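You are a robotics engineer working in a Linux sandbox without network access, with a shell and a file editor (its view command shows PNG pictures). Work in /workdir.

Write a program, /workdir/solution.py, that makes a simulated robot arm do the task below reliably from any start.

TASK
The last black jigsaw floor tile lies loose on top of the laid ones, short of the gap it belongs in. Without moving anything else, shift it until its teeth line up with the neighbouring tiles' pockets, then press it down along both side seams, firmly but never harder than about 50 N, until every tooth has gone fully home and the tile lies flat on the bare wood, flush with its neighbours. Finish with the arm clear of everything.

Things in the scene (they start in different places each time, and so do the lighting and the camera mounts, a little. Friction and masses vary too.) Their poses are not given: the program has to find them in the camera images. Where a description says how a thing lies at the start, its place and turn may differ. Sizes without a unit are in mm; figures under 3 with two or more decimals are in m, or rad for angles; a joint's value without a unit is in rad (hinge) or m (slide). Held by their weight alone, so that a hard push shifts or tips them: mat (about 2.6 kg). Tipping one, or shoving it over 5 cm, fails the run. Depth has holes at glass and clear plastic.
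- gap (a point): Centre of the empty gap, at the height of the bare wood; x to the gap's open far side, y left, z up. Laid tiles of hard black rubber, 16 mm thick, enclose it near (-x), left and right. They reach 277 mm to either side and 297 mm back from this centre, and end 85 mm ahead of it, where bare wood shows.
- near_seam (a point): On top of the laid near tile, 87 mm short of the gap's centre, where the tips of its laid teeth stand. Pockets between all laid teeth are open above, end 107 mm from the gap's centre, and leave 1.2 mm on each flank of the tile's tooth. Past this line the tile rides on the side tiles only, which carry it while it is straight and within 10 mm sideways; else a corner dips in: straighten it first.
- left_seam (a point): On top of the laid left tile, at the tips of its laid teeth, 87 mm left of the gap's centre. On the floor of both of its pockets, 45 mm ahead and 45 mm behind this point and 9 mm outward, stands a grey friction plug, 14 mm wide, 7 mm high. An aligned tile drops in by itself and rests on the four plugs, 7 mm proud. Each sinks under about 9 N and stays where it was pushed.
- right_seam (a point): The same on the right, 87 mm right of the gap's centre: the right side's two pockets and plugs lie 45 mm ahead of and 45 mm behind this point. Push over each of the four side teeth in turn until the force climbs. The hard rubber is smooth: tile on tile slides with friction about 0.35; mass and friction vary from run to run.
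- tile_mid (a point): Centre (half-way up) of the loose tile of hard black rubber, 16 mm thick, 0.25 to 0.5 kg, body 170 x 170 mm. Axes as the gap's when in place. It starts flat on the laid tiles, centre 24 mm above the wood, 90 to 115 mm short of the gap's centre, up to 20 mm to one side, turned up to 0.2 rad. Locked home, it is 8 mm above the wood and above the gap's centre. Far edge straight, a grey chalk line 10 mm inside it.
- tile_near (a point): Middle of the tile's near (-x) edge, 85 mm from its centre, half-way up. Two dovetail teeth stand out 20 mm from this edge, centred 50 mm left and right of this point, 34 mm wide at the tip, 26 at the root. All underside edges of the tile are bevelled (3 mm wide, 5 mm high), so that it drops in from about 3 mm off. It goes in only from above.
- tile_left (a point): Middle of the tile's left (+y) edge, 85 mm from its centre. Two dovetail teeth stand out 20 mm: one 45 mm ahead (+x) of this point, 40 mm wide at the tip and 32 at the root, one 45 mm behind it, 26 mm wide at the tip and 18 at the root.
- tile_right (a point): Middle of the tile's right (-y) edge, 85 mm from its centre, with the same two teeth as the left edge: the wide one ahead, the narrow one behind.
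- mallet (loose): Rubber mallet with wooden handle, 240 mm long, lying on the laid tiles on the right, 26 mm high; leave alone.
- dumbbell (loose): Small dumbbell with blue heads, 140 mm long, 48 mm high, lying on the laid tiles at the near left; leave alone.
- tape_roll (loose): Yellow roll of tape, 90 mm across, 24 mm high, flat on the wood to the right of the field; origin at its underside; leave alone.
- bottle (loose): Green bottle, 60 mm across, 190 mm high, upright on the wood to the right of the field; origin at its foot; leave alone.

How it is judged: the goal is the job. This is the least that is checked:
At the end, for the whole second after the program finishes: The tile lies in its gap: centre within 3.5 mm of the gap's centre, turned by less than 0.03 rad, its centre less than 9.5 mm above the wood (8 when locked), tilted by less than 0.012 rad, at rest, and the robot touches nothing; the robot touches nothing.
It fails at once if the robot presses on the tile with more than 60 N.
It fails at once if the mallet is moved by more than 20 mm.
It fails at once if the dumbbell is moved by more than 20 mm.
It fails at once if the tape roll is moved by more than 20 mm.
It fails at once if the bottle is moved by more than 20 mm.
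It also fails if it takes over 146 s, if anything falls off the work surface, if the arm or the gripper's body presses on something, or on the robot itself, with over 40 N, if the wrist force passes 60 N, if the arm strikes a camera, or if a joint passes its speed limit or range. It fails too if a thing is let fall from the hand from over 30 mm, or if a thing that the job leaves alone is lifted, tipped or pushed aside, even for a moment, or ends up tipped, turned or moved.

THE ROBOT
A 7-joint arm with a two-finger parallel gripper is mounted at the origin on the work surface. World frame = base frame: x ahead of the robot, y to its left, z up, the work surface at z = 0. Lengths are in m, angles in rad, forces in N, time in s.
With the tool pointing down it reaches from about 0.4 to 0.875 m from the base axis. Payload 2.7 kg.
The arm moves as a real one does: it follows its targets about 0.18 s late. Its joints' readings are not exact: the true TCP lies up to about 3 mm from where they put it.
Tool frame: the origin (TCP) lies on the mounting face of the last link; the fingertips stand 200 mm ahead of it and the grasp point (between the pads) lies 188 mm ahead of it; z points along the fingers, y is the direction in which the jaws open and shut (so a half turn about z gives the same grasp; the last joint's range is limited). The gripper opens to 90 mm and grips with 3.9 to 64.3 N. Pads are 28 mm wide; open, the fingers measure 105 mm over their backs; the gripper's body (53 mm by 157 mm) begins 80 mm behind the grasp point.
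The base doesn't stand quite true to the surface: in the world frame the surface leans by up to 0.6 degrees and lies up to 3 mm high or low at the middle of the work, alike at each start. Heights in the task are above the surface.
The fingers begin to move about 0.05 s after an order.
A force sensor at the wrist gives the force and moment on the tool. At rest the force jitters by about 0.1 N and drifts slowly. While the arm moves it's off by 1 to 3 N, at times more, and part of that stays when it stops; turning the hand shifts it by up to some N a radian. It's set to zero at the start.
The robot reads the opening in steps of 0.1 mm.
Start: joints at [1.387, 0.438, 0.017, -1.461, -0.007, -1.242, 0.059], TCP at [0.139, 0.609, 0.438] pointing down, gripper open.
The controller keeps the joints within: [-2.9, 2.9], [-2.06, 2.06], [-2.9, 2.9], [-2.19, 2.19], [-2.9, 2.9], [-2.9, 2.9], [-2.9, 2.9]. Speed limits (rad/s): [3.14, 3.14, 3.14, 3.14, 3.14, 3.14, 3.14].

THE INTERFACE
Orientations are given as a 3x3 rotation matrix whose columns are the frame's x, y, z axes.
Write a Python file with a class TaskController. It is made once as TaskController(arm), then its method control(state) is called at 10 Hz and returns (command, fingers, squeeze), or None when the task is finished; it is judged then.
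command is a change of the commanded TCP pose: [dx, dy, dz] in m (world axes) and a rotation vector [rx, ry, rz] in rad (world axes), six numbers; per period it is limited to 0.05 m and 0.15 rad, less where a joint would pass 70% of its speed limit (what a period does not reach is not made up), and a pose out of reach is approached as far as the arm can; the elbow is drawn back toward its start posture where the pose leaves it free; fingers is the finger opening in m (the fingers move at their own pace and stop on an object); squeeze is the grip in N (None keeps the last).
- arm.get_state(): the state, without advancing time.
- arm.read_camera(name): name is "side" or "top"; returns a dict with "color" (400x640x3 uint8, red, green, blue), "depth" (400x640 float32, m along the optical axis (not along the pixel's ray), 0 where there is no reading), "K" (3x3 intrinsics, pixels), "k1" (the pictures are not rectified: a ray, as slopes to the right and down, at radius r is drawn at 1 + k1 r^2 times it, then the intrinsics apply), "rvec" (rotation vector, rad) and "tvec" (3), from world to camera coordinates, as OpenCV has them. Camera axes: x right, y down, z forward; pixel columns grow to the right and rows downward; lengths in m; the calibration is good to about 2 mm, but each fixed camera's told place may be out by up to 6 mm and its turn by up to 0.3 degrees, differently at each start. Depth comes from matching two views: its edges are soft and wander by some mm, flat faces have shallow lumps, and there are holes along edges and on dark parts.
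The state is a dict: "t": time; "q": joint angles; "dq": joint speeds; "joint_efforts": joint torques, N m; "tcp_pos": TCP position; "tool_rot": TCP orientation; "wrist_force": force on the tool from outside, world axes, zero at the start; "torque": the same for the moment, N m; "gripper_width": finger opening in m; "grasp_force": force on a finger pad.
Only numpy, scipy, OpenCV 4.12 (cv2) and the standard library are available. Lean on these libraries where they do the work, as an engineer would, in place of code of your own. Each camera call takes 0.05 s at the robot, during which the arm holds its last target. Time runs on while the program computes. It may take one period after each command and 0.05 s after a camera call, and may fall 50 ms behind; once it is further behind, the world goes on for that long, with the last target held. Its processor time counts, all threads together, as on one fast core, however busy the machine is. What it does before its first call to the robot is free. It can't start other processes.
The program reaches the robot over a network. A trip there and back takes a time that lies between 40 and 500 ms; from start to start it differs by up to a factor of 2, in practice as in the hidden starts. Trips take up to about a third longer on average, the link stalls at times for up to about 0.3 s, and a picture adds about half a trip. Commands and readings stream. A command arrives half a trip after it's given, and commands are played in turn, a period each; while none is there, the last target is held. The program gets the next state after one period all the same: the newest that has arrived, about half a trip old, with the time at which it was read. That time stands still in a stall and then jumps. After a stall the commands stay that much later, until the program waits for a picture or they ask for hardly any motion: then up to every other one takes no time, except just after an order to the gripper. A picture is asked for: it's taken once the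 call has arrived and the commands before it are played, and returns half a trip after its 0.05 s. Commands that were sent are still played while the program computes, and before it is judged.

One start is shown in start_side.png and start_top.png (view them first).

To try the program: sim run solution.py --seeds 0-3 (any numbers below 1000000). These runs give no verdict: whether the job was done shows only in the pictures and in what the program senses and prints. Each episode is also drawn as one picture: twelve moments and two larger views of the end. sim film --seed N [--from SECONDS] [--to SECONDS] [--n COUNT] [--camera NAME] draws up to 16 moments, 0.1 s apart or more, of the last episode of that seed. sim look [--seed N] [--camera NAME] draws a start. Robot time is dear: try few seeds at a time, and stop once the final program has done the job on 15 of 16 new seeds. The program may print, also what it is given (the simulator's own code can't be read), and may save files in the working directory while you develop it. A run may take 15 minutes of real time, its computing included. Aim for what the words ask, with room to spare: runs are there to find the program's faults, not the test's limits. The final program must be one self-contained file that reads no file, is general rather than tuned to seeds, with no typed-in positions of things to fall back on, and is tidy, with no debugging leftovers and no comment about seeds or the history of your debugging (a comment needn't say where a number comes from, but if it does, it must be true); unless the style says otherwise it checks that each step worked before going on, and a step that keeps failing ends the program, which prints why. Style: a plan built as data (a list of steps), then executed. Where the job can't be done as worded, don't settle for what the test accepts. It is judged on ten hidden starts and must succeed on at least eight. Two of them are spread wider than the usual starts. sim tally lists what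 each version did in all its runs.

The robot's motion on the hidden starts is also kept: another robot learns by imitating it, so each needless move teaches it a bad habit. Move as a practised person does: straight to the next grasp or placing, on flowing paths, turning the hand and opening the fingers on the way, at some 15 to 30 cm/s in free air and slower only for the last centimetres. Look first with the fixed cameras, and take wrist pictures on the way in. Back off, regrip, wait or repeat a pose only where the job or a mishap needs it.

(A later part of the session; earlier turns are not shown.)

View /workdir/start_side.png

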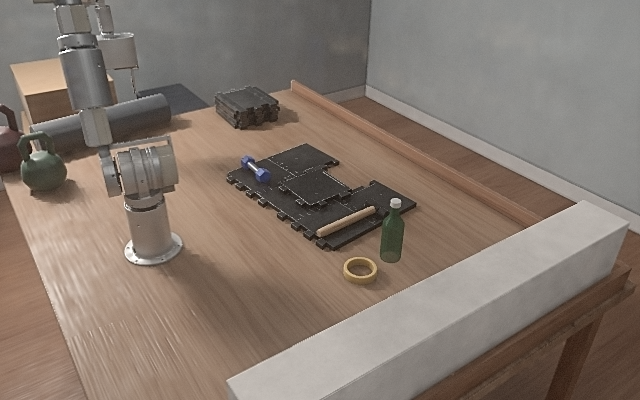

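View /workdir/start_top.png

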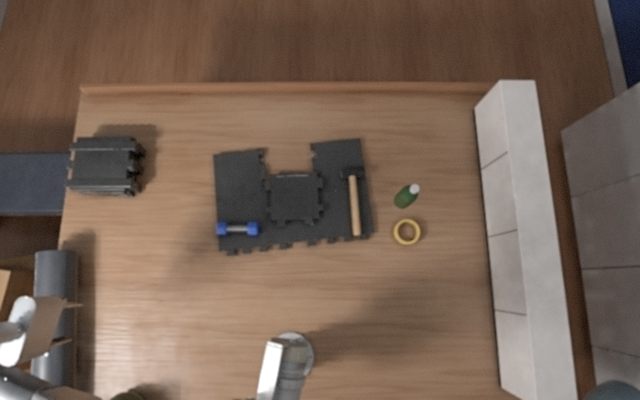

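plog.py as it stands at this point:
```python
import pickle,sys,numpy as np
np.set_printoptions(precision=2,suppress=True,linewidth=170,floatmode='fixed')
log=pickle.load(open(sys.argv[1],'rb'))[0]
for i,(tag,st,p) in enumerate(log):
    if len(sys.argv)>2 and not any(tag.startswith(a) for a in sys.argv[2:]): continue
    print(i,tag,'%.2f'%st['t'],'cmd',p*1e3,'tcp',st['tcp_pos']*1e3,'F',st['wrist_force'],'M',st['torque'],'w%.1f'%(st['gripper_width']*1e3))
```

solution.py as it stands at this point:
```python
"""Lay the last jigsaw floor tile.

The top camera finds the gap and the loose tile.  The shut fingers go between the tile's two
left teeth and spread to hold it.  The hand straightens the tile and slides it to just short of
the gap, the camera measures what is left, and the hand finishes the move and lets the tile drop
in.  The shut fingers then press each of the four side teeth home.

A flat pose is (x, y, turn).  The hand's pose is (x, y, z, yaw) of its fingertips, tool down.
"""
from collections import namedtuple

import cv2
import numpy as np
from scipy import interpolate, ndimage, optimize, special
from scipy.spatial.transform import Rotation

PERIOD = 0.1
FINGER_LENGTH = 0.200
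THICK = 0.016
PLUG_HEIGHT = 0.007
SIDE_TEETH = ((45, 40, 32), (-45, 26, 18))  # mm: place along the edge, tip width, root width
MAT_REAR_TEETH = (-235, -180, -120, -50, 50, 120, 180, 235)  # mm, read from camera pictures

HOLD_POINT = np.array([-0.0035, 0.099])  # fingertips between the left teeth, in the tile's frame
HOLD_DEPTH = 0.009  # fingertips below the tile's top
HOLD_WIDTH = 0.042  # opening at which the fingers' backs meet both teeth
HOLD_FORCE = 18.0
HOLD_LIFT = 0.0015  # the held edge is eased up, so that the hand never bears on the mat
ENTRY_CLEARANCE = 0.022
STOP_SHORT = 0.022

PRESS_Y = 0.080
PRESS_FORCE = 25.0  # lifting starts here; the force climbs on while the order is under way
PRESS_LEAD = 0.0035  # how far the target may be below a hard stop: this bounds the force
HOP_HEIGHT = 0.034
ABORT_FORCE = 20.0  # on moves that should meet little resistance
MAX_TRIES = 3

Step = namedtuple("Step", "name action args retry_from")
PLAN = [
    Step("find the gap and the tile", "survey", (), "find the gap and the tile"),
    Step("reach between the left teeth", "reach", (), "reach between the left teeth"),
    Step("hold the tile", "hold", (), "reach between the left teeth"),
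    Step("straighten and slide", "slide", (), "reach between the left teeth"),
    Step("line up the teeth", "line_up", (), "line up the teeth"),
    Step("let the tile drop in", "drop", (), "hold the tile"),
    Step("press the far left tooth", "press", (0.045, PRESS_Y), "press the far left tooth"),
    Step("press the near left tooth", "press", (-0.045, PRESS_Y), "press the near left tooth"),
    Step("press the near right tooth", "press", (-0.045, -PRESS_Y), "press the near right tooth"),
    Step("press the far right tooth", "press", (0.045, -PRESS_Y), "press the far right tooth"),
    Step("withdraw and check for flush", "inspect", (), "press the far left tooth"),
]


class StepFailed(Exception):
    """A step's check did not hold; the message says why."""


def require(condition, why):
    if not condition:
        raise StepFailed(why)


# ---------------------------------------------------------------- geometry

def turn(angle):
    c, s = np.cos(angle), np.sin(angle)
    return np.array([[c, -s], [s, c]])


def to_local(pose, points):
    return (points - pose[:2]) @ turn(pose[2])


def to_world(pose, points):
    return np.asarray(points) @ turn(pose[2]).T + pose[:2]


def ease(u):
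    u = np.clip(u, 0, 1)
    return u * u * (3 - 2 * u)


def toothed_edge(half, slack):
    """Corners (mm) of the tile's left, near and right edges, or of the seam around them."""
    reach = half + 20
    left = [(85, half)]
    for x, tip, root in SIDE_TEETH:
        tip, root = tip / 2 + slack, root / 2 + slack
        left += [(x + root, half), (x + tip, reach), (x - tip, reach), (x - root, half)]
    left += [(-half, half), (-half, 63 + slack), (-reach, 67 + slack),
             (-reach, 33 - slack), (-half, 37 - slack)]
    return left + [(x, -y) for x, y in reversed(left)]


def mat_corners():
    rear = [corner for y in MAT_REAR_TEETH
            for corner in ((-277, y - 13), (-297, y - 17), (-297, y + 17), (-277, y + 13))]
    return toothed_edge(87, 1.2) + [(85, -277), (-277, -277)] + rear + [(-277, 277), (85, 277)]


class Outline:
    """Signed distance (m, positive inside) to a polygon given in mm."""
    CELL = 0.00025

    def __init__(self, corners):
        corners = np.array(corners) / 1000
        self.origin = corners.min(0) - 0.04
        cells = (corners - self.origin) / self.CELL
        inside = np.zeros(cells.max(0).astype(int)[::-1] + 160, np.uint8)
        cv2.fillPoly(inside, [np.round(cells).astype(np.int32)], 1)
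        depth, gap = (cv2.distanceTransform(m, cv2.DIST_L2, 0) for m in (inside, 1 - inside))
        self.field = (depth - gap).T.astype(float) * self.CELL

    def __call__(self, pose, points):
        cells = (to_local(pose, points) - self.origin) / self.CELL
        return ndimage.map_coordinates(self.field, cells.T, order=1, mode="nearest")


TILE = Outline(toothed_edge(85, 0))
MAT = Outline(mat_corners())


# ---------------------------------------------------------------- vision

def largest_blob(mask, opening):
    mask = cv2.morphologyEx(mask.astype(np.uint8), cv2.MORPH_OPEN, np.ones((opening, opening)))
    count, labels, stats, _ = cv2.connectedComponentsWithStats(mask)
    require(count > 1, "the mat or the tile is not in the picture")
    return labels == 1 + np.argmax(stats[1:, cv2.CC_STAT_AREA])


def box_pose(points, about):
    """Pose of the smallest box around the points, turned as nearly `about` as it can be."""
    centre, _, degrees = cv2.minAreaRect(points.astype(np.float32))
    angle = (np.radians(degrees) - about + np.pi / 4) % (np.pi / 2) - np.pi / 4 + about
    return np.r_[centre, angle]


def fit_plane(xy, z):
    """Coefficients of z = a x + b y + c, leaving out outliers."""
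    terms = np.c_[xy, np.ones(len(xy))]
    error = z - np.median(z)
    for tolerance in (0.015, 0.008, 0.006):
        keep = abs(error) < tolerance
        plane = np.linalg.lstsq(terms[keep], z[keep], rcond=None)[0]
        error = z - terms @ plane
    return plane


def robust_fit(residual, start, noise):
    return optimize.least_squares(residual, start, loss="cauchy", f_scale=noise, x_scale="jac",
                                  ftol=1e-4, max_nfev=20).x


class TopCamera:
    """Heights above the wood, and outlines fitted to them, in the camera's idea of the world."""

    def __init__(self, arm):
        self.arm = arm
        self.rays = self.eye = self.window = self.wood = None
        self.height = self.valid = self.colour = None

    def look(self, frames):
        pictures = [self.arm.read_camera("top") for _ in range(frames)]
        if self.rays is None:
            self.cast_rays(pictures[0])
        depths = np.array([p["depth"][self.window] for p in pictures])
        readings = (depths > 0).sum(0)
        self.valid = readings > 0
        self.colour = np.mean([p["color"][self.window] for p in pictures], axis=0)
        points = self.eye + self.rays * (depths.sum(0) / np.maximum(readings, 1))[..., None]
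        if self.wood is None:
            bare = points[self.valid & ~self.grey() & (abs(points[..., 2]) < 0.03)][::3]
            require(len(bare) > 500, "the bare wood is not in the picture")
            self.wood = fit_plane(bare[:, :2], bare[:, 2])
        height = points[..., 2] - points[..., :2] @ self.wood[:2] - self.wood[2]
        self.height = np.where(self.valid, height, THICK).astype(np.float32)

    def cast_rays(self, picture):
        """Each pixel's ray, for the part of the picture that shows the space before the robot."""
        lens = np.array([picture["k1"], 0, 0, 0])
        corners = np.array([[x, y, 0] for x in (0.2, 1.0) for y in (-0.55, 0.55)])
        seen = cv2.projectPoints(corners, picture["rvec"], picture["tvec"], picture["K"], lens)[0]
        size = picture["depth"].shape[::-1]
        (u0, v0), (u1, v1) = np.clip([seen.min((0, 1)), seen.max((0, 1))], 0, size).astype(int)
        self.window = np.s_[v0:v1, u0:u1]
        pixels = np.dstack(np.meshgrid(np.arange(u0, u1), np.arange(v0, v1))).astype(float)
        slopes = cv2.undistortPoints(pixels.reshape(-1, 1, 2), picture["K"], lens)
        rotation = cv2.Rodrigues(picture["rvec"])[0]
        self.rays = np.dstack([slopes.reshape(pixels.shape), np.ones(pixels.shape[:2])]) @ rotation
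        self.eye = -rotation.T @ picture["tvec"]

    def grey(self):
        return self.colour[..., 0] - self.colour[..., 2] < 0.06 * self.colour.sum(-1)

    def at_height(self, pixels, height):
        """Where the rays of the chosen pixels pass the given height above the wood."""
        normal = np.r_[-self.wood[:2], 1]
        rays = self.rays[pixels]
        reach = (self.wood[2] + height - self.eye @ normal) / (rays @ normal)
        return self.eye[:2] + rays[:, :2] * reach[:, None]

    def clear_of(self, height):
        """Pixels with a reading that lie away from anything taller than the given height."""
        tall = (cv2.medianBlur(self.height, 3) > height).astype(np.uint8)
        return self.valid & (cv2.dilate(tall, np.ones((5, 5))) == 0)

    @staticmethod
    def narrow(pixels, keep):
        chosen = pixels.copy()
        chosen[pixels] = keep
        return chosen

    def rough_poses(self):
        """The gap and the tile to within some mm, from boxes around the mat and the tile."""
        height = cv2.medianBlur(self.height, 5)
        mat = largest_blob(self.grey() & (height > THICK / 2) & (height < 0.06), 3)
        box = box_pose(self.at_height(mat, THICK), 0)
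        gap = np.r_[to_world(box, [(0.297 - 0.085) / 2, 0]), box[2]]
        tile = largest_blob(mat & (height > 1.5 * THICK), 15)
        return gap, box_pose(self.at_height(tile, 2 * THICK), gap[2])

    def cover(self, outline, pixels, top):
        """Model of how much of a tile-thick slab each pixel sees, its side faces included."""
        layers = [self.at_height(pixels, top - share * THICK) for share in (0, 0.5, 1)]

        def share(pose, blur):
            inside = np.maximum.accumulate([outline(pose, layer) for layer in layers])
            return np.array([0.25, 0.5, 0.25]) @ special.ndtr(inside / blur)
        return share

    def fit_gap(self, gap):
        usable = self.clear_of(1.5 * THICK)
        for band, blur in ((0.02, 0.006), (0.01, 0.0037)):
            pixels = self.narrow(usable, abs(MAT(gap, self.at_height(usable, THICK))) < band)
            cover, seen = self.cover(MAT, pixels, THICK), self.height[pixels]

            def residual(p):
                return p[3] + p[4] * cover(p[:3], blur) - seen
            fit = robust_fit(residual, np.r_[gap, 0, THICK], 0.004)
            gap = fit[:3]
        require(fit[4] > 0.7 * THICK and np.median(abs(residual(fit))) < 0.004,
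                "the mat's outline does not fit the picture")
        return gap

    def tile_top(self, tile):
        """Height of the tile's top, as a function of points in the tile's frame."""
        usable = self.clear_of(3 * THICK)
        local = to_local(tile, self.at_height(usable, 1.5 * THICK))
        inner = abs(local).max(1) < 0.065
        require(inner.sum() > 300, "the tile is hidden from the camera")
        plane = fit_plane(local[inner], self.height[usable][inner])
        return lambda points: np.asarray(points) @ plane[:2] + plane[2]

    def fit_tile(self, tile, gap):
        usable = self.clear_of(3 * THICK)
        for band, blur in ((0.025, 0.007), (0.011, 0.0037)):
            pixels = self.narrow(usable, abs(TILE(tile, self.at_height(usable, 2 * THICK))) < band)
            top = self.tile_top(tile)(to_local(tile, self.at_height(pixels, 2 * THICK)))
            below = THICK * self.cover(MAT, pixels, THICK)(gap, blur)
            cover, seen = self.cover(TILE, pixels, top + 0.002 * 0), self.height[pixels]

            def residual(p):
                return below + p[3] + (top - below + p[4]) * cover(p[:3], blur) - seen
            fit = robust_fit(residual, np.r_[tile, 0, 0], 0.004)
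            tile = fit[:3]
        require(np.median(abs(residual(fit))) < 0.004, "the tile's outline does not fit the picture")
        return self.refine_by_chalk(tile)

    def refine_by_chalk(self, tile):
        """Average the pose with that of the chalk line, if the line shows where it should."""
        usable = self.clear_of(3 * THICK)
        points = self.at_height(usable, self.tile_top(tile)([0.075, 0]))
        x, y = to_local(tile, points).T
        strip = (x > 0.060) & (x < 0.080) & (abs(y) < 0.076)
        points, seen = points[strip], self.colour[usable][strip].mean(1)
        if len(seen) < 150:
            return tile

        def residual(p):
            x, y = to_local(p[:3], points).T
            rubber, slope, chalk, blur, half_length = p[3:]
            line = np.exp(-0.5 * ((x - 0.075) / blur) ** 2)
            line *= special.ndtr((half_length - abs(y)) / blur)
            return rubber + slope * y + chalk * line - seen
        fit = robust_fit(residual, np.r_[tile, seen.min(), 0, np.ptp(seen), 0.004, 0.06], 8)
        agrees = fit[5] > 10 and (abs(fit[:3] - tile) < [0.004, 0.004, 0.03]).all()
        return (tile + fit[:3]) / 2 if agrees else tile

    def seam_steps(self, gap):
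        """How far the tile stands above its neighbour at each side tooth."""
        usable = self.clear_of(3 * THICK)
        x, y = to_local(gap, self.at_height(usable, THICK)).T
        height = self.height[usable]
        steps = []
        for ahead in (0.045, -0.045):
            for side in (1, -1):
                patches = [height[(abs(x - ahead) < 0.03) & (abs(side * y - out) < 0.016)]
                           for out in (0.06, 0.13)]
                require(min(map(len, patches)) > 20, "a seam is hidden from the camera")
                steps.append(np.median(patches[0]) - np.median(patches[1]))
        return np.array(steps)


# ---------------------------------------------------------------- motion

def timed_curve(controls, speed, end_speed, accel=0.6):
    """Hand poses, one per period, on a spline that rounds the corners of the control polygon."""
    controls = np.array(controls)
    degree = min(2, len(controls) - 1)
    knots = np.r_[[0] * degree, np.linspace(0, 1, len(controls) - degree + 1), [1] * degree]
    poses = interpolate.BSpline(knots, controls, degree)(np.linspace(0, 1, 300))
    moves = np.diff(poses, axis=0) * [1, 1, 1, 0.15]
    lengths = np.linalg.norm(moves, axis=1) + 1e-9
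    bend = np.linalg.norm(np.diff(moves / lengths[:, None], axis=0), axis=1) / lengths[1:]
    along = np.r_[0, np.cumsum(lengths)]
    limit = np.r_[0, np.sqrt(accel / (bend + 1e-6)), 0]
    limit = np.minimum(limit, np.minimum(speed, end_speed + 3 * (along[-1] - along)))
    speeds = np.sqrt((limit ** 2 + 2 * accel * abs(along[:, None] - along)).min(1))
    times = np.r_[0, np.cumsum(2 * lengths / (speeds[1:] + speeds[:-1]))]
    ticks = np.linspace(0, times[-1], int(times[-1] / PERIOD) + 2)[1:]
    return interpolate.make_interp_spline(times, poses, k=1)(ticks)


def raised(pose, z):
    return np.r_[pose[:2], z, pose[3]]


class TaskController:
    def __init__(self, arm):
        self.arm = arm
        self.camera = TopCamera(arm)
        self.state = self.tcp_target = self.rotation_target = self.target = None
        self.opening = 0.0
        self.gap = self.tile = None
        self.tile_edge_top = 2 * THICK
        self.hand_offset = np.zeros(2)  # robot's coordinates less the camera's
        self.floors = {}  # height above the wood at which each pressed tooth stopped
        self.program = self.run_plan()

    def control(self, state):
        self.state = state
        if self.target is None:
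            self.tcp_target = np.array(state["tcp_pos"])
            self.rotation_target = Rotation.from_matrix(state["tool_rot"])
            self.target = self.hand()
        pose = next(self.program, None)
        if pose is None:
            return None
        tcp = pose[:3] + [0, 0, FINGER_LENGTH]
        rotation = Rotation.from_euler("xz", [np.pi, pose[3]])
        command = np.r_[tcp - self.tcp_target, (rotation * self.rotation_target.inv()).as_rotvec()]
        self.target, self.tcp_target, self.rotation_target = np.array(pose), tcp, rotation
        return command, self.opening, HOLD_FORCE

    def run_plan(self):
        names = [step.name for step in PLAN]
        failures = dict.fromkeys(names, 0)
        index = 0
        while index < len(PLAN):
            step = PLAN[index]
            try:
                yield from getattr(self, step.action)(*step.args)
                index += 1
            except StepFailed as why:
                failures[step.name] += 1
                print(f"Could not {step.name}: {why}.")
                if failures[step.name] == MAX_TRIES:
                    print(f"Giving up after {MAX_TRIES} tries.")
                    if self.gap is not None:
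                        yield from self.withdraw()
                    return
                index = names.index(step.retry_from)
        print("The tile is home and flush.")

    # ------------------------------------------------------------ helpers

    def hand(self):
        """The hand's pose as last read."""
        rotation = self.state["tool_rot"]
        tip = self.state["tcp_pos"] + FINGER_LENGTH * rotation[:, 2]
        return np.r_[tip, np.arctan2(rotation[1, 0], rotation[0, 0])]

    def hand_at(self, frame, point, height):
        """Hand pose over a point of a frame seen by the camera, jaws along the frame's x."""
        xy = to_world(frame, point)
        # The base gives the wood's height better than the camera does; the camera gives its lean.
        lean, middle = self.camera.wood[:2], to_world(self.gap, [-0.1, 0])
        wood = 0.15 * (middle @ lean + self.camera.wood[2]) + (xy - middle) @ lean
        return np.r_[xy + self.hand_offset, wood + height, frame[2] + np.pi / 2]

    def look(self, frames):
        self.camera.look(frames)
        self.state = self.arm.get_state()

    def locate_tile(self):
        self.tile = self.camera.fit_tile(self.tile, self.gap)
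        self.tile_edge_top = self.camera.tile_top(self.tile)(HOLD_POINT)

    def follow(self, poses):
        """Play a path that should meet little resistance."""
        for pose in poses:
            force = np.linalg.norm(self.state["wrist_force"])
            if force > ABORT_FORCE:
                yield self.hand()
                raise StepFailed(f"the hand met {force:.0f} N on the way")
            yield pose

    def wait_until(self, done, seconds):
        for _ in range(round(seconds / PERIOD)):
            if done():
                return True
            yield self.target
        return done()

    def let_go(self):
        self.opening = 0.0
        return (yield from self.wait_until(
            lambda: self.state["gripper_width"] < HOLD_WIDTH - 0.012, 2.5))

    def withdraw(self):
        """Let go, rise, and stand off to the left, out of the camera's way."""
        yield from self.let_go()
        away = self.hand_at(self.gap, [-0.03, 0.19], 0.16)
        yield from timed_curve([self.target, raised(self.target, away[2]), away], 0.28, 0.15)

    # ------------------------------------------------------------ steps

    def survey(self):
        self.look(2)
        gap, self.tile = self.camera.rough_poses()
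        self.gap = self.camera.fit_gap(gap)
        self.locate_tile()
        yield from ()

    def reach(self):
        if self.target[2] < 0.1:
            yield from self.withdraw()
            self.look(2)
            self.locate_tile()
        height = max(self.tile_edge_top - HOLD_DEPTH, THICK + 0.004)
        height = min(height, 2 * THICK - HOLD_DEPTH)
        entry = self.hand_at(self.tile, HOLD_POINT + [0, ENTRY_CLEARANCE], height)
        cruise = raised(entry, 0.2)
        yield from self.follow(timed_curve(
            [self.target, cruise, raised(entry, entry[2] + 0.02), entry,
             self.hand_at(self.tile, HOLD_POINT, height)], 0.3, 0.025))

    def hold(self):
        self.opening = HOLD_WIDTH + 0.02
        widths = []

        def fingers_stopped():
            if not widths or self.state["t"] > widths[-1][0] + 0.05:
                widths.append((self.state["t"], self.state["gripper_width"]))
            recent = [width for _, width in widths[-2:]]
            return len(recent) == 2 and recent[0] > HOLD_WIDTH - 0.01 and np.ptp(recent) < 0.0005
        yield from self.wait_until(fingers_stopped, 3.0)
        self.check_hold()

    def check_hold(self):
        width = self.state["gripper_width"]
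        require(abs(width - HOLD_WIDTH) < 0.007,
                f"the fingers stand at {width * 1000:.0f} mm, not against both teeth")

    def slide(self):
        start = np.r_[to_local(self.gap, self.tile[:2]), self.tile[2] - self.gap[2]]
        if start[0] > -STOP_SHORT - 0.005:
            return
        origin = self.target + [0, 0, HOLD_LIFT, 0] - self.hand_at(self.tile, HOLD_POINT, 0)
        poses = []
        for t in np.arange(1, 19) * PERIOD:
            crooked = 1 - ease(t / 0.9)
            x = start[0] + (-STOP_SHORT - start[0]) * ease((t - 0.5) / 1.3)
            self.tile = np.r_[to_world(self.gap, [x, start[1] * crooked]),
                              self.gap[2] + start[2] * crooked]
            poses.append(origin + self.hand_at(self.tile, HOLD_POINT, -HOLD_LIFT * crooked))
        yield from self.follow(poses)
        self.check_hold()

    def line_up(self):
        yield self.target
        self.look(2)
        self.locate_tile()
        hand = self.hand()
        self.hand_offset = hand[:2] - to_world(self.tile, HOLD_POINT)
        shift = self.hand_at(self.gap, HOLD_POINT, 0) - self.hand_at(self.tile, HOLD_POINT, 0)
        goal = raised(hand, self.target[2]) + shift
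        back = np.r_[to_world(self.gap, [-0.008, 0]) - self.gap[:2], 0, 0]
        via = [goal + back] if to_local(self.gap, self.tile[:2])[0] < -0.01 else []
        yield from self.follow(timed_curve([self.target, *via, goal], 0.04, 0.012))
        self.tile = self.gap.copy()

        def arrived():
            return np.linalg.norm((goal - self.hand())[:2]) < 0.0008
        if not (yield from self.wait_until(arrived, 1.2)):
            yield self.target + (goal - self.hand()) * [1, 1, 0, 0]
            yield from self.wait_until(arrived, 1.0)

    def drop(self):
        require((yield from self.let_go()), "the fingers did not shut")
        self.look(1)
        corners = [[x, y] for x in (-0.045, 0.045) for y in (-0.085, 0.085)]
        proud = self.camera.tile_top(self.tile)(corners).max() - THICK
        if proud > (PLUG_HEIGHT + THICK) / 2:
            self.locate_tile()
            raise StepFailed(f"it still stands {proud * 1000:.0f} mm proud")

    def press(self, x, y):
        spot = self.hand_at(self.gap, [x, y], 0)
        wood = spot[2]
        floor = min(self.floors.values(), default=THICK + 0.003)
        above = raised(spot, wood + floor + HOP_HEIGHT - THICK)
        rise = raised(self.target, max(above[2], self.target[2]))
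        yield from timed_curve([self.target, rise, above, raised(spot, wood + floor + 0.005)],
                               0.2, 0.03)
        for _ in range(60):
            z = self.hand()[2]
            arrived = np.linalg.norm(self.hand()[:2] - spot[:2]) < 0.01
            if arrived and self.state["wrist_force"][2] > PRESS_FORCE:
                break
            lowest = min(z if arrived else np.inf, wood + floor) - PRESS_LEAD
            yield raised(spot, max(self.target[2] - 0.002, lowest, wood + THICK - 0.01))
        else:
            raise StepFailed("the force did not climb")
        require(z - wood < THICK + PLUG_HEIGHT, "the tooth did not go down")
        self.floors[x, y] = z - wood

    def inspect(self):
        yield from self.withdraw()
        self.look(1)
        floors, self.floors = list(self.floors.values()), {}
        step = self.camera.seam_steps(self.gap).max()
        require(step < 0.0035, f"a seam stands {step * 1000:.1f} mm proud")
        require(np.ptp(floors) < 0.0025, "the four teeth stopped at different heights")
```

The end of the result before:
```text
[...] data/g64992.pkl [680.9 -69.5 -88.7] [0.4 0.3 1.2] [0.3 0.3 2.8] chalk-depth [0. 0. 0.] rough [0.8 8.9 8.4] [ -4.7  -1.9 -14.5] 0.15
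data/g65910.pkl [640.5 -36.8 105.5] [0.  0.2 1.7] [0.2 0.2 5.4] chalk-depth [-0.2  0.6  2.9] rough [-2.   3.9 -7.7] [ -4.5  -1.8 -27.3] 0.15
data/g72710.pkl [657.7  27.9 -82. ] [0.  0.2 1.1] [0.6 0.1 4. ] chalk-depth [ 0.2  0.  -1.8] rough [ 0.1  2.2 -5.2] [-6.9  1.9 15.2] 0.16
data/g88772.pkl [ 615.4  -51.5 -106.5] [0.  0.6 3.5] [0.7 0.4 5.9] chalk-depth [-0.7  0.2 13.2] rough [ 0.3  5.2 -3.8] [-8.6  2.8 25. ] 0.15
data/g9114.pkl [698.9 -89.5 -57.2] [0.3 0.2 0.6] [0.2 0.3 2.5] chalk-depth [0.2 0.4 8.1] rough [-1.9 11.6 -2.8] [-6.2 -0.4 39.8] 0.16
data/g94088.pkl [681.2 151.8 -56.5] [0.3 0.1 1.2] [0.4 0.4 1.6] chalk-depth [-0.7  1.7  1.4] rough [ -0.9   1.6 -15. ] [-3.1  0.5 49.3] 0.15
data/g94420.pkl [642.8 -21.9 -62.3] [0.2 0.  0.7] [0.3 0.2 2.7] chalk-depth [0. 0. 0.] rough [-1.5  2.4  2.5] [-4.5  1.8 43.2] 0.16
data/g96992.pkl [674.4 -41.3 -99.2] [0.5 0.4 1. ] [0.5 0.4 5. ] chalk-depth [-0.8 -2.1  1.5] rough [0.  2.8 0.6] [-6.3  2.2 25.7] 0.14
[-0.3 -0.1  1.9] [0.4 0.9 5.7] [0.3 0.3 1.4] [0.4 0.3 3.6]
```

```bash
cd /workdir; sed -i 's/top + 0.002 \* 0/top/' solution.py; cat solution.py devtail.py > dev.py; sim run dev.py --seeds 0-0
```

```text
seed 0: ran (37.28 s, 0.23 s of it while the program computed)
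  peaks (forces smoothed over 0.04 s; joint_speed as a share of its limit): {'wrist_N': 16.21, 'joint_speed': 0.22}
  printed:
          tile rel [-94.2  15.6] 94.7 top 30.1
      1.3 survey 
      5.3 reach 
      6.5 hold w 43.2 gf 19.1 z 21.0
      8.3 slide 
          tile rel [-21.8   0.4] -10.8 top 35.7
     11.8 line_up off [-1.2  0.2] err [ 0.8 -0.2 -0.4  0.6] F [-2.9 -0.2 -2.5]
     13.6 drop tops [22.3 23.2 21.5 22.4]
    Could not press the far left tooth: the force did not climb.
    Could not press the far left tooth: the force did not climb.
    Could not press the far left tooth: the force did not climb.
    Giving up after 3 tries.
    data/r89070.pkl
seed 0 drawn, picture: /workdir/pics/film_18_0.png
1 run
```

```bash
cd /workdir; cat > plog.py <<'E'
import pickle,sys,numpy as np
np.set_printoptions(precision=1,suppress=True,linewidth=170,floatmode='fixed')
log=pickle.load(open(sys.argv[1],'rb'))[0]; a,b,k=map(int,sys.argv[2:5])
for i,(tag,st,p) in list(enumerate(log))[a:b:k]:
    R=st['tool_rot']; tip=st['tcp_pos']+.2*R[:,2]
    print(i,tag,'%.2f'%st['t'],'cmd',p*1e3,'tip',tip*1e3,'F',st['wrist_force'],'w%.1f'%(st['gripper_width']*1e3),'%.0f'%st['grasp_force'])
E
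python3 plog.py data/r89070.pkl 26 175 1
```

View /workdir/pics/film_18_0.png

```text
26 reach 4.06 cmd [ 599.1  102.7  133.8 1546.6] tip [471.9 236.9 194.9] F [ 0.6 -0.9  0.9] w0.5 0
27 reach 4.16 cmd [ 602.2   99.4  123.5 1547.9] tip [483.9 223.7 192.0] F [-0.5 -1.3 -0.5] w0.5 0
28 reach 4.20 cmd [ 602.3   99.2  110.9 1548.0] tip [490.4 216.8 190.5] F [ 0.3 -0.4  1.1] w0.5 0
29 reach 4.28 cmd [ 602.3   99.2   92.5 1548.0] tip [503.7 202.3 187.1] F [0.1 0.1 1.0] w0.5 0
30 reach 4.42 cmd [ 602.3   99.2   69.7 1548.0] tip [532.5 169.0 178.3] F [-1.4  0.2 -0.3] w0.5 0
31 reach 4.53 cmd [ 602.3   99.2   51.2 1548.0] tip [551.7 145.7 171.1] F [ 0.7  0.9 -0.6] w0.5 0
32 reach 4.65 cmd [ 602.3   99.2   37.6 1548.0] tip [572.7 121.8 159.8] F [ 0.9 -0.4 -0.4] w0.5 0
33 reach 4.72 cmd [ 602.3   98.8   29.5 1548.0] tip [581.7 111.6 153.1] F [-0.1 -1.0  0.2] w0.5 0
34 reach 4.82 cmd [ 602.2   93.9   24.6 1548.0] tip [591.6 100.8 142.5] F [ 0.3 -1.0 -0.4] w0.5 0
35 reach 4.95 cmd [ 602.0   87.7   22.8 1548.0] tip [599.8  97.7 127.1] F [ 0.1 -0.1 -0.1] w0.5 0
36 reach 5.01 cmd [ 601.9   82.9   22.2 1548.0] tip [603.4  98.6 120.3] F [ 1.1 -0.4  0.7] w0.5 0
37 reach 5.08 cmd [ 601.8   79.4   22.0 1548.0] tip [605.9  99.7 110.4] F [ 0.2 -0.5 -0.6] w0.5 0
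38 reach 5.24 cmd [ 601.8   77.2   21.9 1548.0] tip [605.7 100.1  77.2] F [ 0.4 -1.2  0.1] w0.5 0
39 hold 5.33 cmd [ 601.8   77.2   21.9 1548.0] tip [605.3 100.0  60.0] F [-0.1  0.0 -1.0] w0.5 0
40 hold 5.38 cmd [ 601.8   77.2   21.9 1548.0] tip [605.1 100.0  52.1] F [-0.3  0.6 -0.5] w0.5 0
41 hold 5.48 cmd [ 601.8   77.2   21.9 1548.0] tip [604.2  99.8  39.4] F [-0.5 -0.3 -0.4] w0.5 0
42 hold 5.62 cmd [ 601.8   77.2   21.9 1548.0] tip [603.0  96.4  29.1] F [-0.6  0.8 -0.2] w0.5 0
43 hold 5.72 cmd [ 601.8   77.2   21.9 1548.0] tip [602.4  91.0  25.4] F [ 0.5 -0.5  0.3] w0.5 0
44 hold 5.83 cmd [ 601.8   77.2   21.9 1548.0] tip [602.3  85.5  23.9] F [ 0.0 -0.3  0.1] w0.5 0
45 hold 5.92 cmd [ 601.8   77.2   21.9 1548.0] tip [602.0  81.2  23.0] F [ 0.3 -0.1  0.6] w0.5 0
46 hold 5.98 cmd [ 601.8   77.2   21.9 1548.0] tip [601.9  79.5  22.5] F [0.2 0.1 0.3] w3.1 0
47 hold 6.04 cmd [ 601.8   77.2   21.9 1548.0] tip [601.7  78.4  22.2] F [0.1 0.0 0.1] w8.7 0
48 hold 6.24 cmd [ 601.8   77.2   21.9 1548.0] tip [601.2  77.9  21.3] F [ 0.0  0.7 -0.2] w32.2 0
49 hold 6.30 cmd [ 601.8   77.2   21.9 1548.0] tip [601.2  77.9  21.2] F [-2.0 -0.1  1.0] w39.2 3
50 hold 6.38 cmd [ 601.8   77.2   21.9 1548.0] tip [601.3  77.7  21.1] F [-1.2  1.2  5.7] w43.2 19
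51 slide 6.53 cmd [ 602.0   76.7   22.0 1544.7] tip [601.5  77.7  21.0] F [-3.1  0.5  7.2] w43.2 19
52 slide 6.62 cmd [ 602.7   75.3   22.1 1536.0] tip [601.7  77.7  21.0] F [-2.2  0.8  7.4] w43.2 19
53 slide 6.63 cmd [ 603.7   73.2   22.3 1523.4] tip [601.7  77.6  21.0] F [-1.9  0.9  7.5] w43.2 19
54 slide 6.73 cmd [ 604.9   70.8   22.5 1508.5] tip [601.7  77.7  21.0] F [-1.0  0.8  6.6] w43.2 19
55 slide 6.93 cmd [ 606.2   68.1   22.7 1492.8] tip [601.7  77.6  21.0] F [-1.5  0.9  7.0] w43.2 19
56 slide 7.05 cmd [ 608.6   65.5   22.9 1477.8] tip [601.7  77.6  21.0] F [-1.5  0.8  6.9] w43.2 19
57 slide 7.12 cmd [ 612.9   62.9   23.1 1465.2] tip [601.6  77.6  21.0] F [-1.5  0.8  6.9] w43.2 19
58 slide 7.17 cmd [ 618.8   60.9   23.2 1456.5] tip [601.6  77.6  21.0] F [-1.6  1.0  6.9] w43.2 19
59 slide 7.28 cmd [ 625.5   59.5   23.2 1453.3] tip [601.7  77.6  21.0] F [-2.6  1.4  7.6] w43.2 19
60 slide 7.44 cmd [ 633.0   58.7   23.2 1453.3] tip [602.1  77.0  21.0] F [0.7 3.8 7.7] w43.2 18
61 slide 7.54 cmd [ 641.1   57.7   23.1 1453.3] tip [602.2  75.5  21.0] F [1.1 3.7 7.6] w43.2 18
62 slide 7.60 cmd [ 649.3   56.7   23.1 1453.3] tip [602.4  74.5  21.0] F [1.0 3.5 7.3] w43.2 18
63 slide 7.70 cmd [ 657.4   55.8   23.0 1453.3] tip [603.0  72.4  21.1] F [-0.0  1.4 -1.5] w43.2 18
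64 slide 7.83 cmd [ 664.8   54.9   23.0 1453.3] tip [606.3  69.4  23.0] F [-0.5  1.0 -2.5] w43.2 19
65 slide 7.93 cmd [ 671.3   54.1   23.0 1453.3] tip [611.6  66.7  24.3] F [-0.7  1.6 -2.0] w43.2 19
66 slide 8.03 cmd [ 676.5   53.5   22.9 1453.3] tip [617.3  64.0  24.4] F [-0.7  0.1 -2.7] w43.2 19
67 slide 8.16 cmd [ 679.8   53.1   22.9 1453.3] tip [625.6  60.4  24.2] F [-1.3  0.2 -2.5] w43.2 19
68 slide 8.24 cmd [ 681.0   53.0   22.9 1453.3] tip [631.6  57.8  24.2] F [-0.7  0.7 -2.1] w43.2 20
69 line_up 8.31 cmd [ 681.0   53.0   22.9 1453.3] tip [636.9  55.1  24.4] F [-0.8 -0.8 -2.4] w43.2 20
70 line_up 8.43 cmd [ 683.3   52.7   22.9 1455.2] tip [647.1  54.3  24.2] F [-1.3 -0.6 -2.4] w43.2 20
71 line_up 10.20 cmd [ 687.0   52.3   22.8 1457.9] tip [681.2  53.4  23.9] F [-0.8 -0.1 -2.3] w43.2 20
72 line_up 10.30 cmd [ 690.6   51.9   22.8 1460.3] tip [681.2  53.4  23.9] F [-0.8 -0.2 -2.3] w43.2 20
73 line_up 10.35 cmd [ 694.1   51.5   22.8 1462.1] tip [681.2  53.4  23.9] F [-0.8 -0.1 -2.3] w43.2 20
74 line_up 10.44 cmd [ 696.9   51.1   22.8 1463.2] tip [681.2  53.4  23.9] F [-0.8 -0.0 -2.2] w43.2 20
75 line_up 10.60 cmd [ 699.0   50.9   22.8 1463.8] tip [681.2  53.4  23.9] F [-0.7 -0.0 -2.2] w43.2 20
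76 line_up 10.71 cmd [ 700.6   50.7   22.8 1464.0] tip [681.1  53.4  23.5] F [-0.9  0.1 -2.2] w43.2 19
77 line_up 10.81 cmd [ 701.7   50.6   22.8 1464.1] tip [682.3  53.2  23.4] F [-1.3 -0.4 -2.1] w43.2 20
78 line_up 10.89 cmd [ 701.7   50.6   22.8 1464.1] tip [684.5  53.1  23.5] F [-0.5 -0.1 -2.2] w43.2 20
79 line_up 10.99 cmd [ 701.7   50.6   22.8 1464.1] tip [688.0  52.6  23.6] F [-0.6  0.1 -2.6] w43.2 20
80 line_up 11.10 cmd [ 701.7   50.6   22.8 1464.1] tip [691.8  52.1  23.6] F [-0.7 -0.4 -2.7] w43.2 20
81 line_up 11.22 cmd [ 701.7   50.6   22.8 1464.1] tip [695.5  51.7  23.6] F [-1.1  0.5 -3.1] w43.2 20
82 line_up 11.32 cmd [ 701.7   50.6   22.8 1464.1] tip [698.5  51.2  23.7] F [-0.8 -0.5 -2.6] w43.3 21
83 line_up 11.41 cmd [ 701.7   50.6   22.8 1464.1] tip [699.6  51.2  23.6] F [-0.5 -0.2 -3.0] w43.3 21
84 line_up 11.48 cmd [ 701.7   50.6   22.8 1464.1] tip [700.2  51.1  23.5] F [-1.8  0.1 -3.0] w43.3 22
85 line_up 11.53 cmd [ 701.7   50.6   22.8 1464.1] tip [700.4  51.0  23.4] F [-2.1 -0.1 -2.8] w43.3 22
86 line_up 11.62 cmd [ 701.7   50.6   22.8 1464.1] tip [700.7  50.8  23.3] F [-2.6 -0.0 -2.4] w43.3 22
87 drop 11.78 cmd [ 701.7   50.6   22.8 1464.1] tip [700.9  50.8  23.2] F [-2.9 -0.2 -2.5] w43.3 23
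88 drop 11.92 cmd [ 701.7   50.6   22.8 1464.1] tip [701.0  50.7  23.2] F [-3.3 -0.4 -2.5] w43.3 23
89 drop 12.01 cmd [ 701.7   50.6   22.8 1464.1] tip [701.1  50.7  23.1] F [-3.7 -0.6 -2.7] w43.3 23
90 drop 12.11 cmd [ 701.7   50.6   22.8 1464.1] tip [701.2  50.7  23.1] F [-3.9 -0.7 -2.6] w43.3 23
91 drop 12.19 cmd [ 701.7   50.6   22.8 1464.1] tip [701.3  50.6  23.0] F [-4.3 -0.8 -2.6] w43.3 23
92 drop 12.29 cmd [ 701.7   50.6   22.8 1464.1] tip [701.3  50.6  23.0] F [-4.7 -0.9 -2.6] w43.3 24
93 drop 12.37 cmd [ 701.7   50.6   22.8 1464.1] tip [701.4  50.6  22.9] F [-4.8 -1.0 -2.6] w43.3 24
94 drop 12.47 cmd [ 701.7   50.6   22.8 1464.1] tip [701.4  50.6  22.9] F [-5.3 -1.0 -2.5] w43.3 24
95 drop 12.57 cmd [ 701.7   50.6   22.8 1464.1] tip [702.0  50.7  23.2] F [-0.1  0.6  0.4] w39.8 0
96 drop 12.62 cmd [ 701.7   50.6   22.8 1464.1] tip [702.1  51.3  23.1] F [0.3 0.4 0.5] w33.7 0
97 press 12.72 cmd [ 702.0   50.4   25.6 1464.0] tip [702.0  52.0  23.0] F [-0.3  0.4 -0.3] w22.2 0
98 press 13.66 cmd [ 705.5   48.5   31.8 1463.2] tip [702.1  51.0  23.9] F [-0.2 -0.0 -0.0] w0.5 0
99 press 13.78 cmd [ 714.8   43.6   35.9 1461.0] tip [701.9  51.0  23.8] F [-0.2  0.0  0.0] w0.5 0
100 press 13.88 cmd [ 726.7   37.2   36.7 1458.2] tip [701.9  51.0  23.8] F [-0.3  0.1  0.0] w0.5 0
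101 press 13.97 cmd [ 735.6   32.4   35.8 1456.1] tip [701.8  51.0  23.7] F [-0.4  0.1  0.2] w0.5 0
102 press 14.07 cmd [ 742.0   29.0   33.4 1454.6] tip [701.8  51.0  23.7] F [-0.2  0.2  0.0] w0.5 0
103 press 14.18 cmd [ 745.9   27.0   30.0 1453.7] tip [701.9  51.0  23.9] F [-0.4  0.3 -0.0] w0.5 0
104 press 14.25 cmd [ 747.4   26.1   26.1 1453.3] tip [702.1  50.9  24.7] F [-0.2 -0.0 -0.1] w0.5 0
105 press 14.35 cmd [ 747.6   26.0   23.8 1453.3] tip [701.5  49.8  26.7] F [-1.0  0.4 -0.5] w0.5 0
106 press 14.44 cmd [ 747.6   26.0   21.8 1453.3] tip [706.8  47.4  32.9] F [-0.5  0.7 -1.8] w0.5 0
107 press 14.54 cmd [ 747.6   26.0   19.8 1453.3] tip [718.2  43.0  41.1] F [-0.1  0.0  0.7] w0.5 0
108 press 14.67 cmd [ 747.6   26.0   17.8 1453.3] tip [731.2  36.3  42.7] F [-0.0  0.0  0.5] w0.5 0
109 press 14.78 cmd [ 747.6   26.0   15.8 1453.3] tip [739.5  31.2  39.0] F [0.2 0.1 0.9] w0.5 0
110 press 14.88 cmd [ 747.6   26.0   15.3 1453.3] tip [743.5  28.6  34.8] F [ 0.2 -0.7 -0.7] w0.5 0
111 press 14.95 cmd [ 747.6   26.0   15.3 1453.3] tip [745.2  27.6  31.9] F [-0.3 -0.1 -0.2] w0.5 0
112 press 15.04 cmd [ 747.6   26.0   15.3 1453.3] tip [746.3  26.9  28.8] F [-0.5 -0.0  0.0] w0.5 0
113 press 15.11 cmd [ 747.6   26.0   15.3 1453.3] tip [746.3  26.7  26.8] F [-0.4  0.5  0.4] w0.5 0
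114 press 15.28 cmd [ 747.6   26.0   15.3 1453.3] tip [746.5  26.6  23.1] F [-0.0  0.0 -0.1] w0.5 0
115 press 15.36 cmd [ 747.6   26.0   15.3 1453.3] tip [747.5  26.6  21.8] F [ 0.0 -0.2 -0.3] w0.5 0
116 press 15.44 cmd [ 747.6   26.0   15.3 1453.3] tip [747.8  26.6  21.0] F [-2.7  0.8  9.5] w0.5 5
117 press 15.55 cmd [ 747.6   26.0   15.3 1453.3] tip [748.3  26.6  20.6] F [-3.8  0.2 10.1] w0.5 5
118 press 15.65 cmd [ 747.6   26.0   15.3 1453.3] tip [748.8  26.6  20.1] F [-3.2  0.3 10.6] w0.5 5
119 press 15.77 cmd [ 747.6   26.0   15.3 1453.3] tip [748.9  26.6  20.0] F [-3.4  0.6 10.7] w0.5 5
120 press 15.87 cmd [ 747.6   26.0   15.3 1453.3] tip [749.0  26.6  20.0] F [-3.8  0.8 10.6] w0.5 5
121 press 15.97 cmd [ 747.6   26.0   15.3 1453.3] tip [749.0  26.6  19.9] F [-3.7  0.8 10.6] w0.5 5
122 press 16.08 cmd [ 747.6   26.0   15.3 1453.3] tip [749.1  26.5  19.9] F [-3.6  0.6 10.6] w0.5 5
123 press 16.18 cmd [ 747.6   26.0   15.3 1453.3] tip [749.1  26.5  19.9] F [-3.5  0.7 10.5] w0.5 5
124 press 16.28 cmd [ 747.6   26.0   15.3 1453.3] tip [749.2  26.5  19.9] F [-3.3  0.7 10.3] w0.5 5
125 press 16.33 cmd [ 747.6   26.0   15.3 1453.3] tip [749.2  26.5  19.9] F [-3.6  0.7 10.7] w0.5 5
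126 press 16.40 cmd [ 747.6   26.0   15.3 1453.3] tip [749.2  26.5  19.9] F [-4.0  0.7 10.6] w0.5 5
127 press 16.56 cmd [ 747.6   26.0   15.3 1453.3] tip [749.2  26.5  19.9] F [-3.7  0.7 10.6] w0.5 5
128 press 16.66 cmd [ 747.6   26.0   15.3 1453.3] tip [749.3  26.5  19.9] F [-3.5  0.7 10.6] w0.5 5
129 press 16.76 cmd [ 747.6   26.0   15.3 1453.3] tip [749.3  26.5  19.9] F [-3.9  0.9 10.7] w0.5 5
130 press 16.88 cmd [ 747.6   26.0   15.3 1453.3] tip [749.3  26.5  19.8] F [-3.8  0.8 10.7] w0.5 5
131 press 16.98 cmd [ 747.6   26.0   15.3 1453.3] tip [749.4  26.5  19.8] F [-3.8  0.7 10.7] w0.5 5
132 press 17.07 cmd [ 747.6   26.0   15.3 1453.3] tip [749.4  26.5  19.8] F [-4.1  0.8 10.8] w0.5 5
133 press 17.18 cmd [ 747.6   26.0   15.3 1453.3] tip [749.4  26.5  19.8] F [-4.4  0.7 10.9] w0.5 5
134 press 17.28 cmd [ 747.6   26.0   15.3 1453.3] tip [749.4  26.5  19.8] F [-4.7  0.8 11.1] w0.5 6
135 press 17.36 cmd [ 747.6   26.0   15.3 1453.3] tip [749.4  26.5  19.8] F [-5.0  0.6 11.1] w0.5 6
136 press 17.46 cmd [ 747.6   26.0   15.3 1453.3] tip [749.4  26.5  19.8] F [-5.1  0.7 11.1] w0.5 6
137 press 17.55 cmd [ 747.6   26.0   15.3 1453.3] tip [749.4  26.5  19.8] F [-5.3  0.6 11.1] w0.5 6
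138 press 17.68 cmd [ 747.6   26.0   15.3 1453.3] tip [749.4  26.5  19.7] F [-5.8  0.6 11.3] w0.5 6
139 press 17.77 cmd [ 747.6   26.0   15.3 1453.3] tip [749.5  26.5  19.7] F [-5.9  0.6 11.3] w0.5 6
140 press 17.87 cmd [ 747.6   26.0   15.3 1453.3] tip [749.5  26.5  19.7] F [-6.2  0.5 11.4] w0.5 6
141 press 17.96 cmd [ 747.6   26.0   15.3 1453.3] tip [749.5  26.5  19.7] F [-6.3  0.6 11.4] w0.5 6
142 press 18.06 cmd [ 747.6   26.0   15.3 1453.3] tip [749.5  26.5  19.7] F [-6.4  0.6 11.4] w0.5 6
143 press 18.11 cmd [ 747.6   26.0   15.3 1453.3] tip [749.5  26.5  19.7] F [-6.5  0.6 11.5] w0.5 6
144 press 18.15 cmd [ 747.6   26.0   15.3 1453.3] tip [749.5  26.5  19.7] F [-6.6  0.6 11.6] w0.5 6
145 press 18.25 cmd [ 747.6   26.0   15.3 1453.3] tip [749.5  26.4  19.7] F [-6.2  0.5 11.1] w0.5 6
146 press 18.38 cmd [ 747.6   26.0   15.3 1453.3] tip [749.5  26.4  19.7] F [-6.5  0.6 11.3] w0.5 6
147 press 18.57 cmd [ 747.6   26.0   15.3 1453.3] tip [749.6  26.4  19.7] F [-6.3  0.4 11.2] w0.5 6
148 press 18.63 cmd [ 747.6   26.0   15.3 1453.3] tip [749.6  26.4  19.7] F [-6.2  0.3 10.9] w0.5 6
149 press 18.73 cmd [ 747.6   26.0   15.3 1453.3] tip [749.6  26.4  19.7] F [-6.5  0.5 11.3] w0.5 6
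150 press 18.85 cmd [ 747.6   26.0   15.3 1453.3] tip [749.6  26.4  19.7] F [-6.8  0.4 11.3] w0.5 6
151 press 18.95 cmd [ 747.6   26.0   15.3 1453.3] tip [749.6  26.3  19.7] F [-6.6  0.5 11.1] w0.5 6
152 press 19.05 cmd [ 747.6   26.0   15.3 1453.3] tip [749.6  26.3  19.7] F [-6.6  0.2 11.3] w0.5 6
153 press 19.15 cmd [ 747.6   26.0   15.3 1453.3] tip [749.6  26.4  19.7] F [-6.7  0.2 11.4] w0.5 6
154 press 19.28 cmd [ 747.6   26.0   15.3 1453.3] tip [749.6  26.3  19.6] F [-7.1  0.2 11.6] w0.5 6
155 press 19.38 cmd [ 747.6   26.0   15.3 1453.3] tip [749.6  26.3  19.6] F [-7.1  0.2 11.7] w0.5 6
156 press 19.48 cmd [ 747.6   26.0   15.3 1453.3] tip [749.6  26.3  19.6] F [-7.2  0.2 11.6] w0.5 6
157 press 19.58 cmd [ 747.6   26.0   15.3 1453.3] tip [749.6  26.3  19.6] F [-7.2  0.8 11.7] w0.5 6
158 press 19.68 cmd [ 747.6   26.0   15.3 1453.3] tip [749.6  26.3  19.6] F [-7.8  0.5 11.8] w0.5 6
159 press 19.73 cmd [ 747.6   26.0   15.3 1453.3] tip [749.7  26.3  19.6] F [-7.8  0.4 12.0] w0.5 6
160 press 19.83 cmd [ 747.6   26.0   15.3 1453.3] tip [749.7  26.3  19.6] F [-8.0  0.4 11.9] w0.5 6
161 press 19.98 cmd [ 747.6   26.0   15.3 1453.3] tip [749.7  26.3  19.6] F [-8.2  0.2 12.0] w0.5 6
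162 press 20.07 cmd [ 747.6   26.0   15.3 1453.3] tip [749.7  26.3  19.6] F [-8.3  0.2 12.0] w0.5 6
163 press 20.18 cmd [ 747.6   26.0   15.3 1453.3] tip [749.7  26.3  19.6] F [-8.3  0.1 12.1] w0.5 6
164 press 20.27 cmd [ 747.6   26.0   15.3 1453.3] tip [749.7  26.3  19.6] F [-8.5  0.1 12.0] w0.5 6
165 press 20.37 cmd [ 747.6   26.0   15.3 1453.3] tip [749.7  26.3  19.6] F [-8.7 -0.1 12.2] w0.5 6
166 press 20.41 cmd [ 747.6   26.0   17.8 1453.3] tip [749.7  26.3  19.6] F [-8.8 -0.0 12.1] w0.5 6
167 press 20.51 cmd [ 747.6   26.0   25.4 1453.3] tip [749.7  26.3  19.6] F [-8.8 -0.1 12.1] w0.5 6
168 press 20.68 cmd [ 747.6   26.0   33.4 1453.3] tip [749.7  26.3  19.6] F [-8.9 -0.3 12.1] w0.5 6
169 press 20.78 cmd [ 747.6   26.0   36.7 1453.3] tip [749.7  26.3  19.6] F [-9.1 -0.3 12.1] w0.5 6
170 press 20.86 cmd [ 747.6   26.0   34.8 1453.3] tip [749.7  26.3  19.6] F [-9.3  0.3 12.6] w0.5 6
171 press 20.90 cmd [ 747.6   26.0   29.8 1453.3] tip [749.7  26.3  19.6] F [-9.4  0.5 12.7] w0.5 6
172 press 21.00 cmd [ 747.6   26.0   26.0 1453.3] tip [749.7  26.3  19.6] F [-9.6  0.5 12.8] w0.5 6
173 press 21.17 cmd [ 747.6   26.0   23.8 1453.3] tip [749.7  26.3  19.6] F [-8.6  0.5 12.4] w0.5 6
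174 press 21.27 cmd [ 747.6   26.0   21.8 1453.3] tip [749.5  26.4  19.9] F [ 0.3 -0.1  0.7] w0.5 0
```

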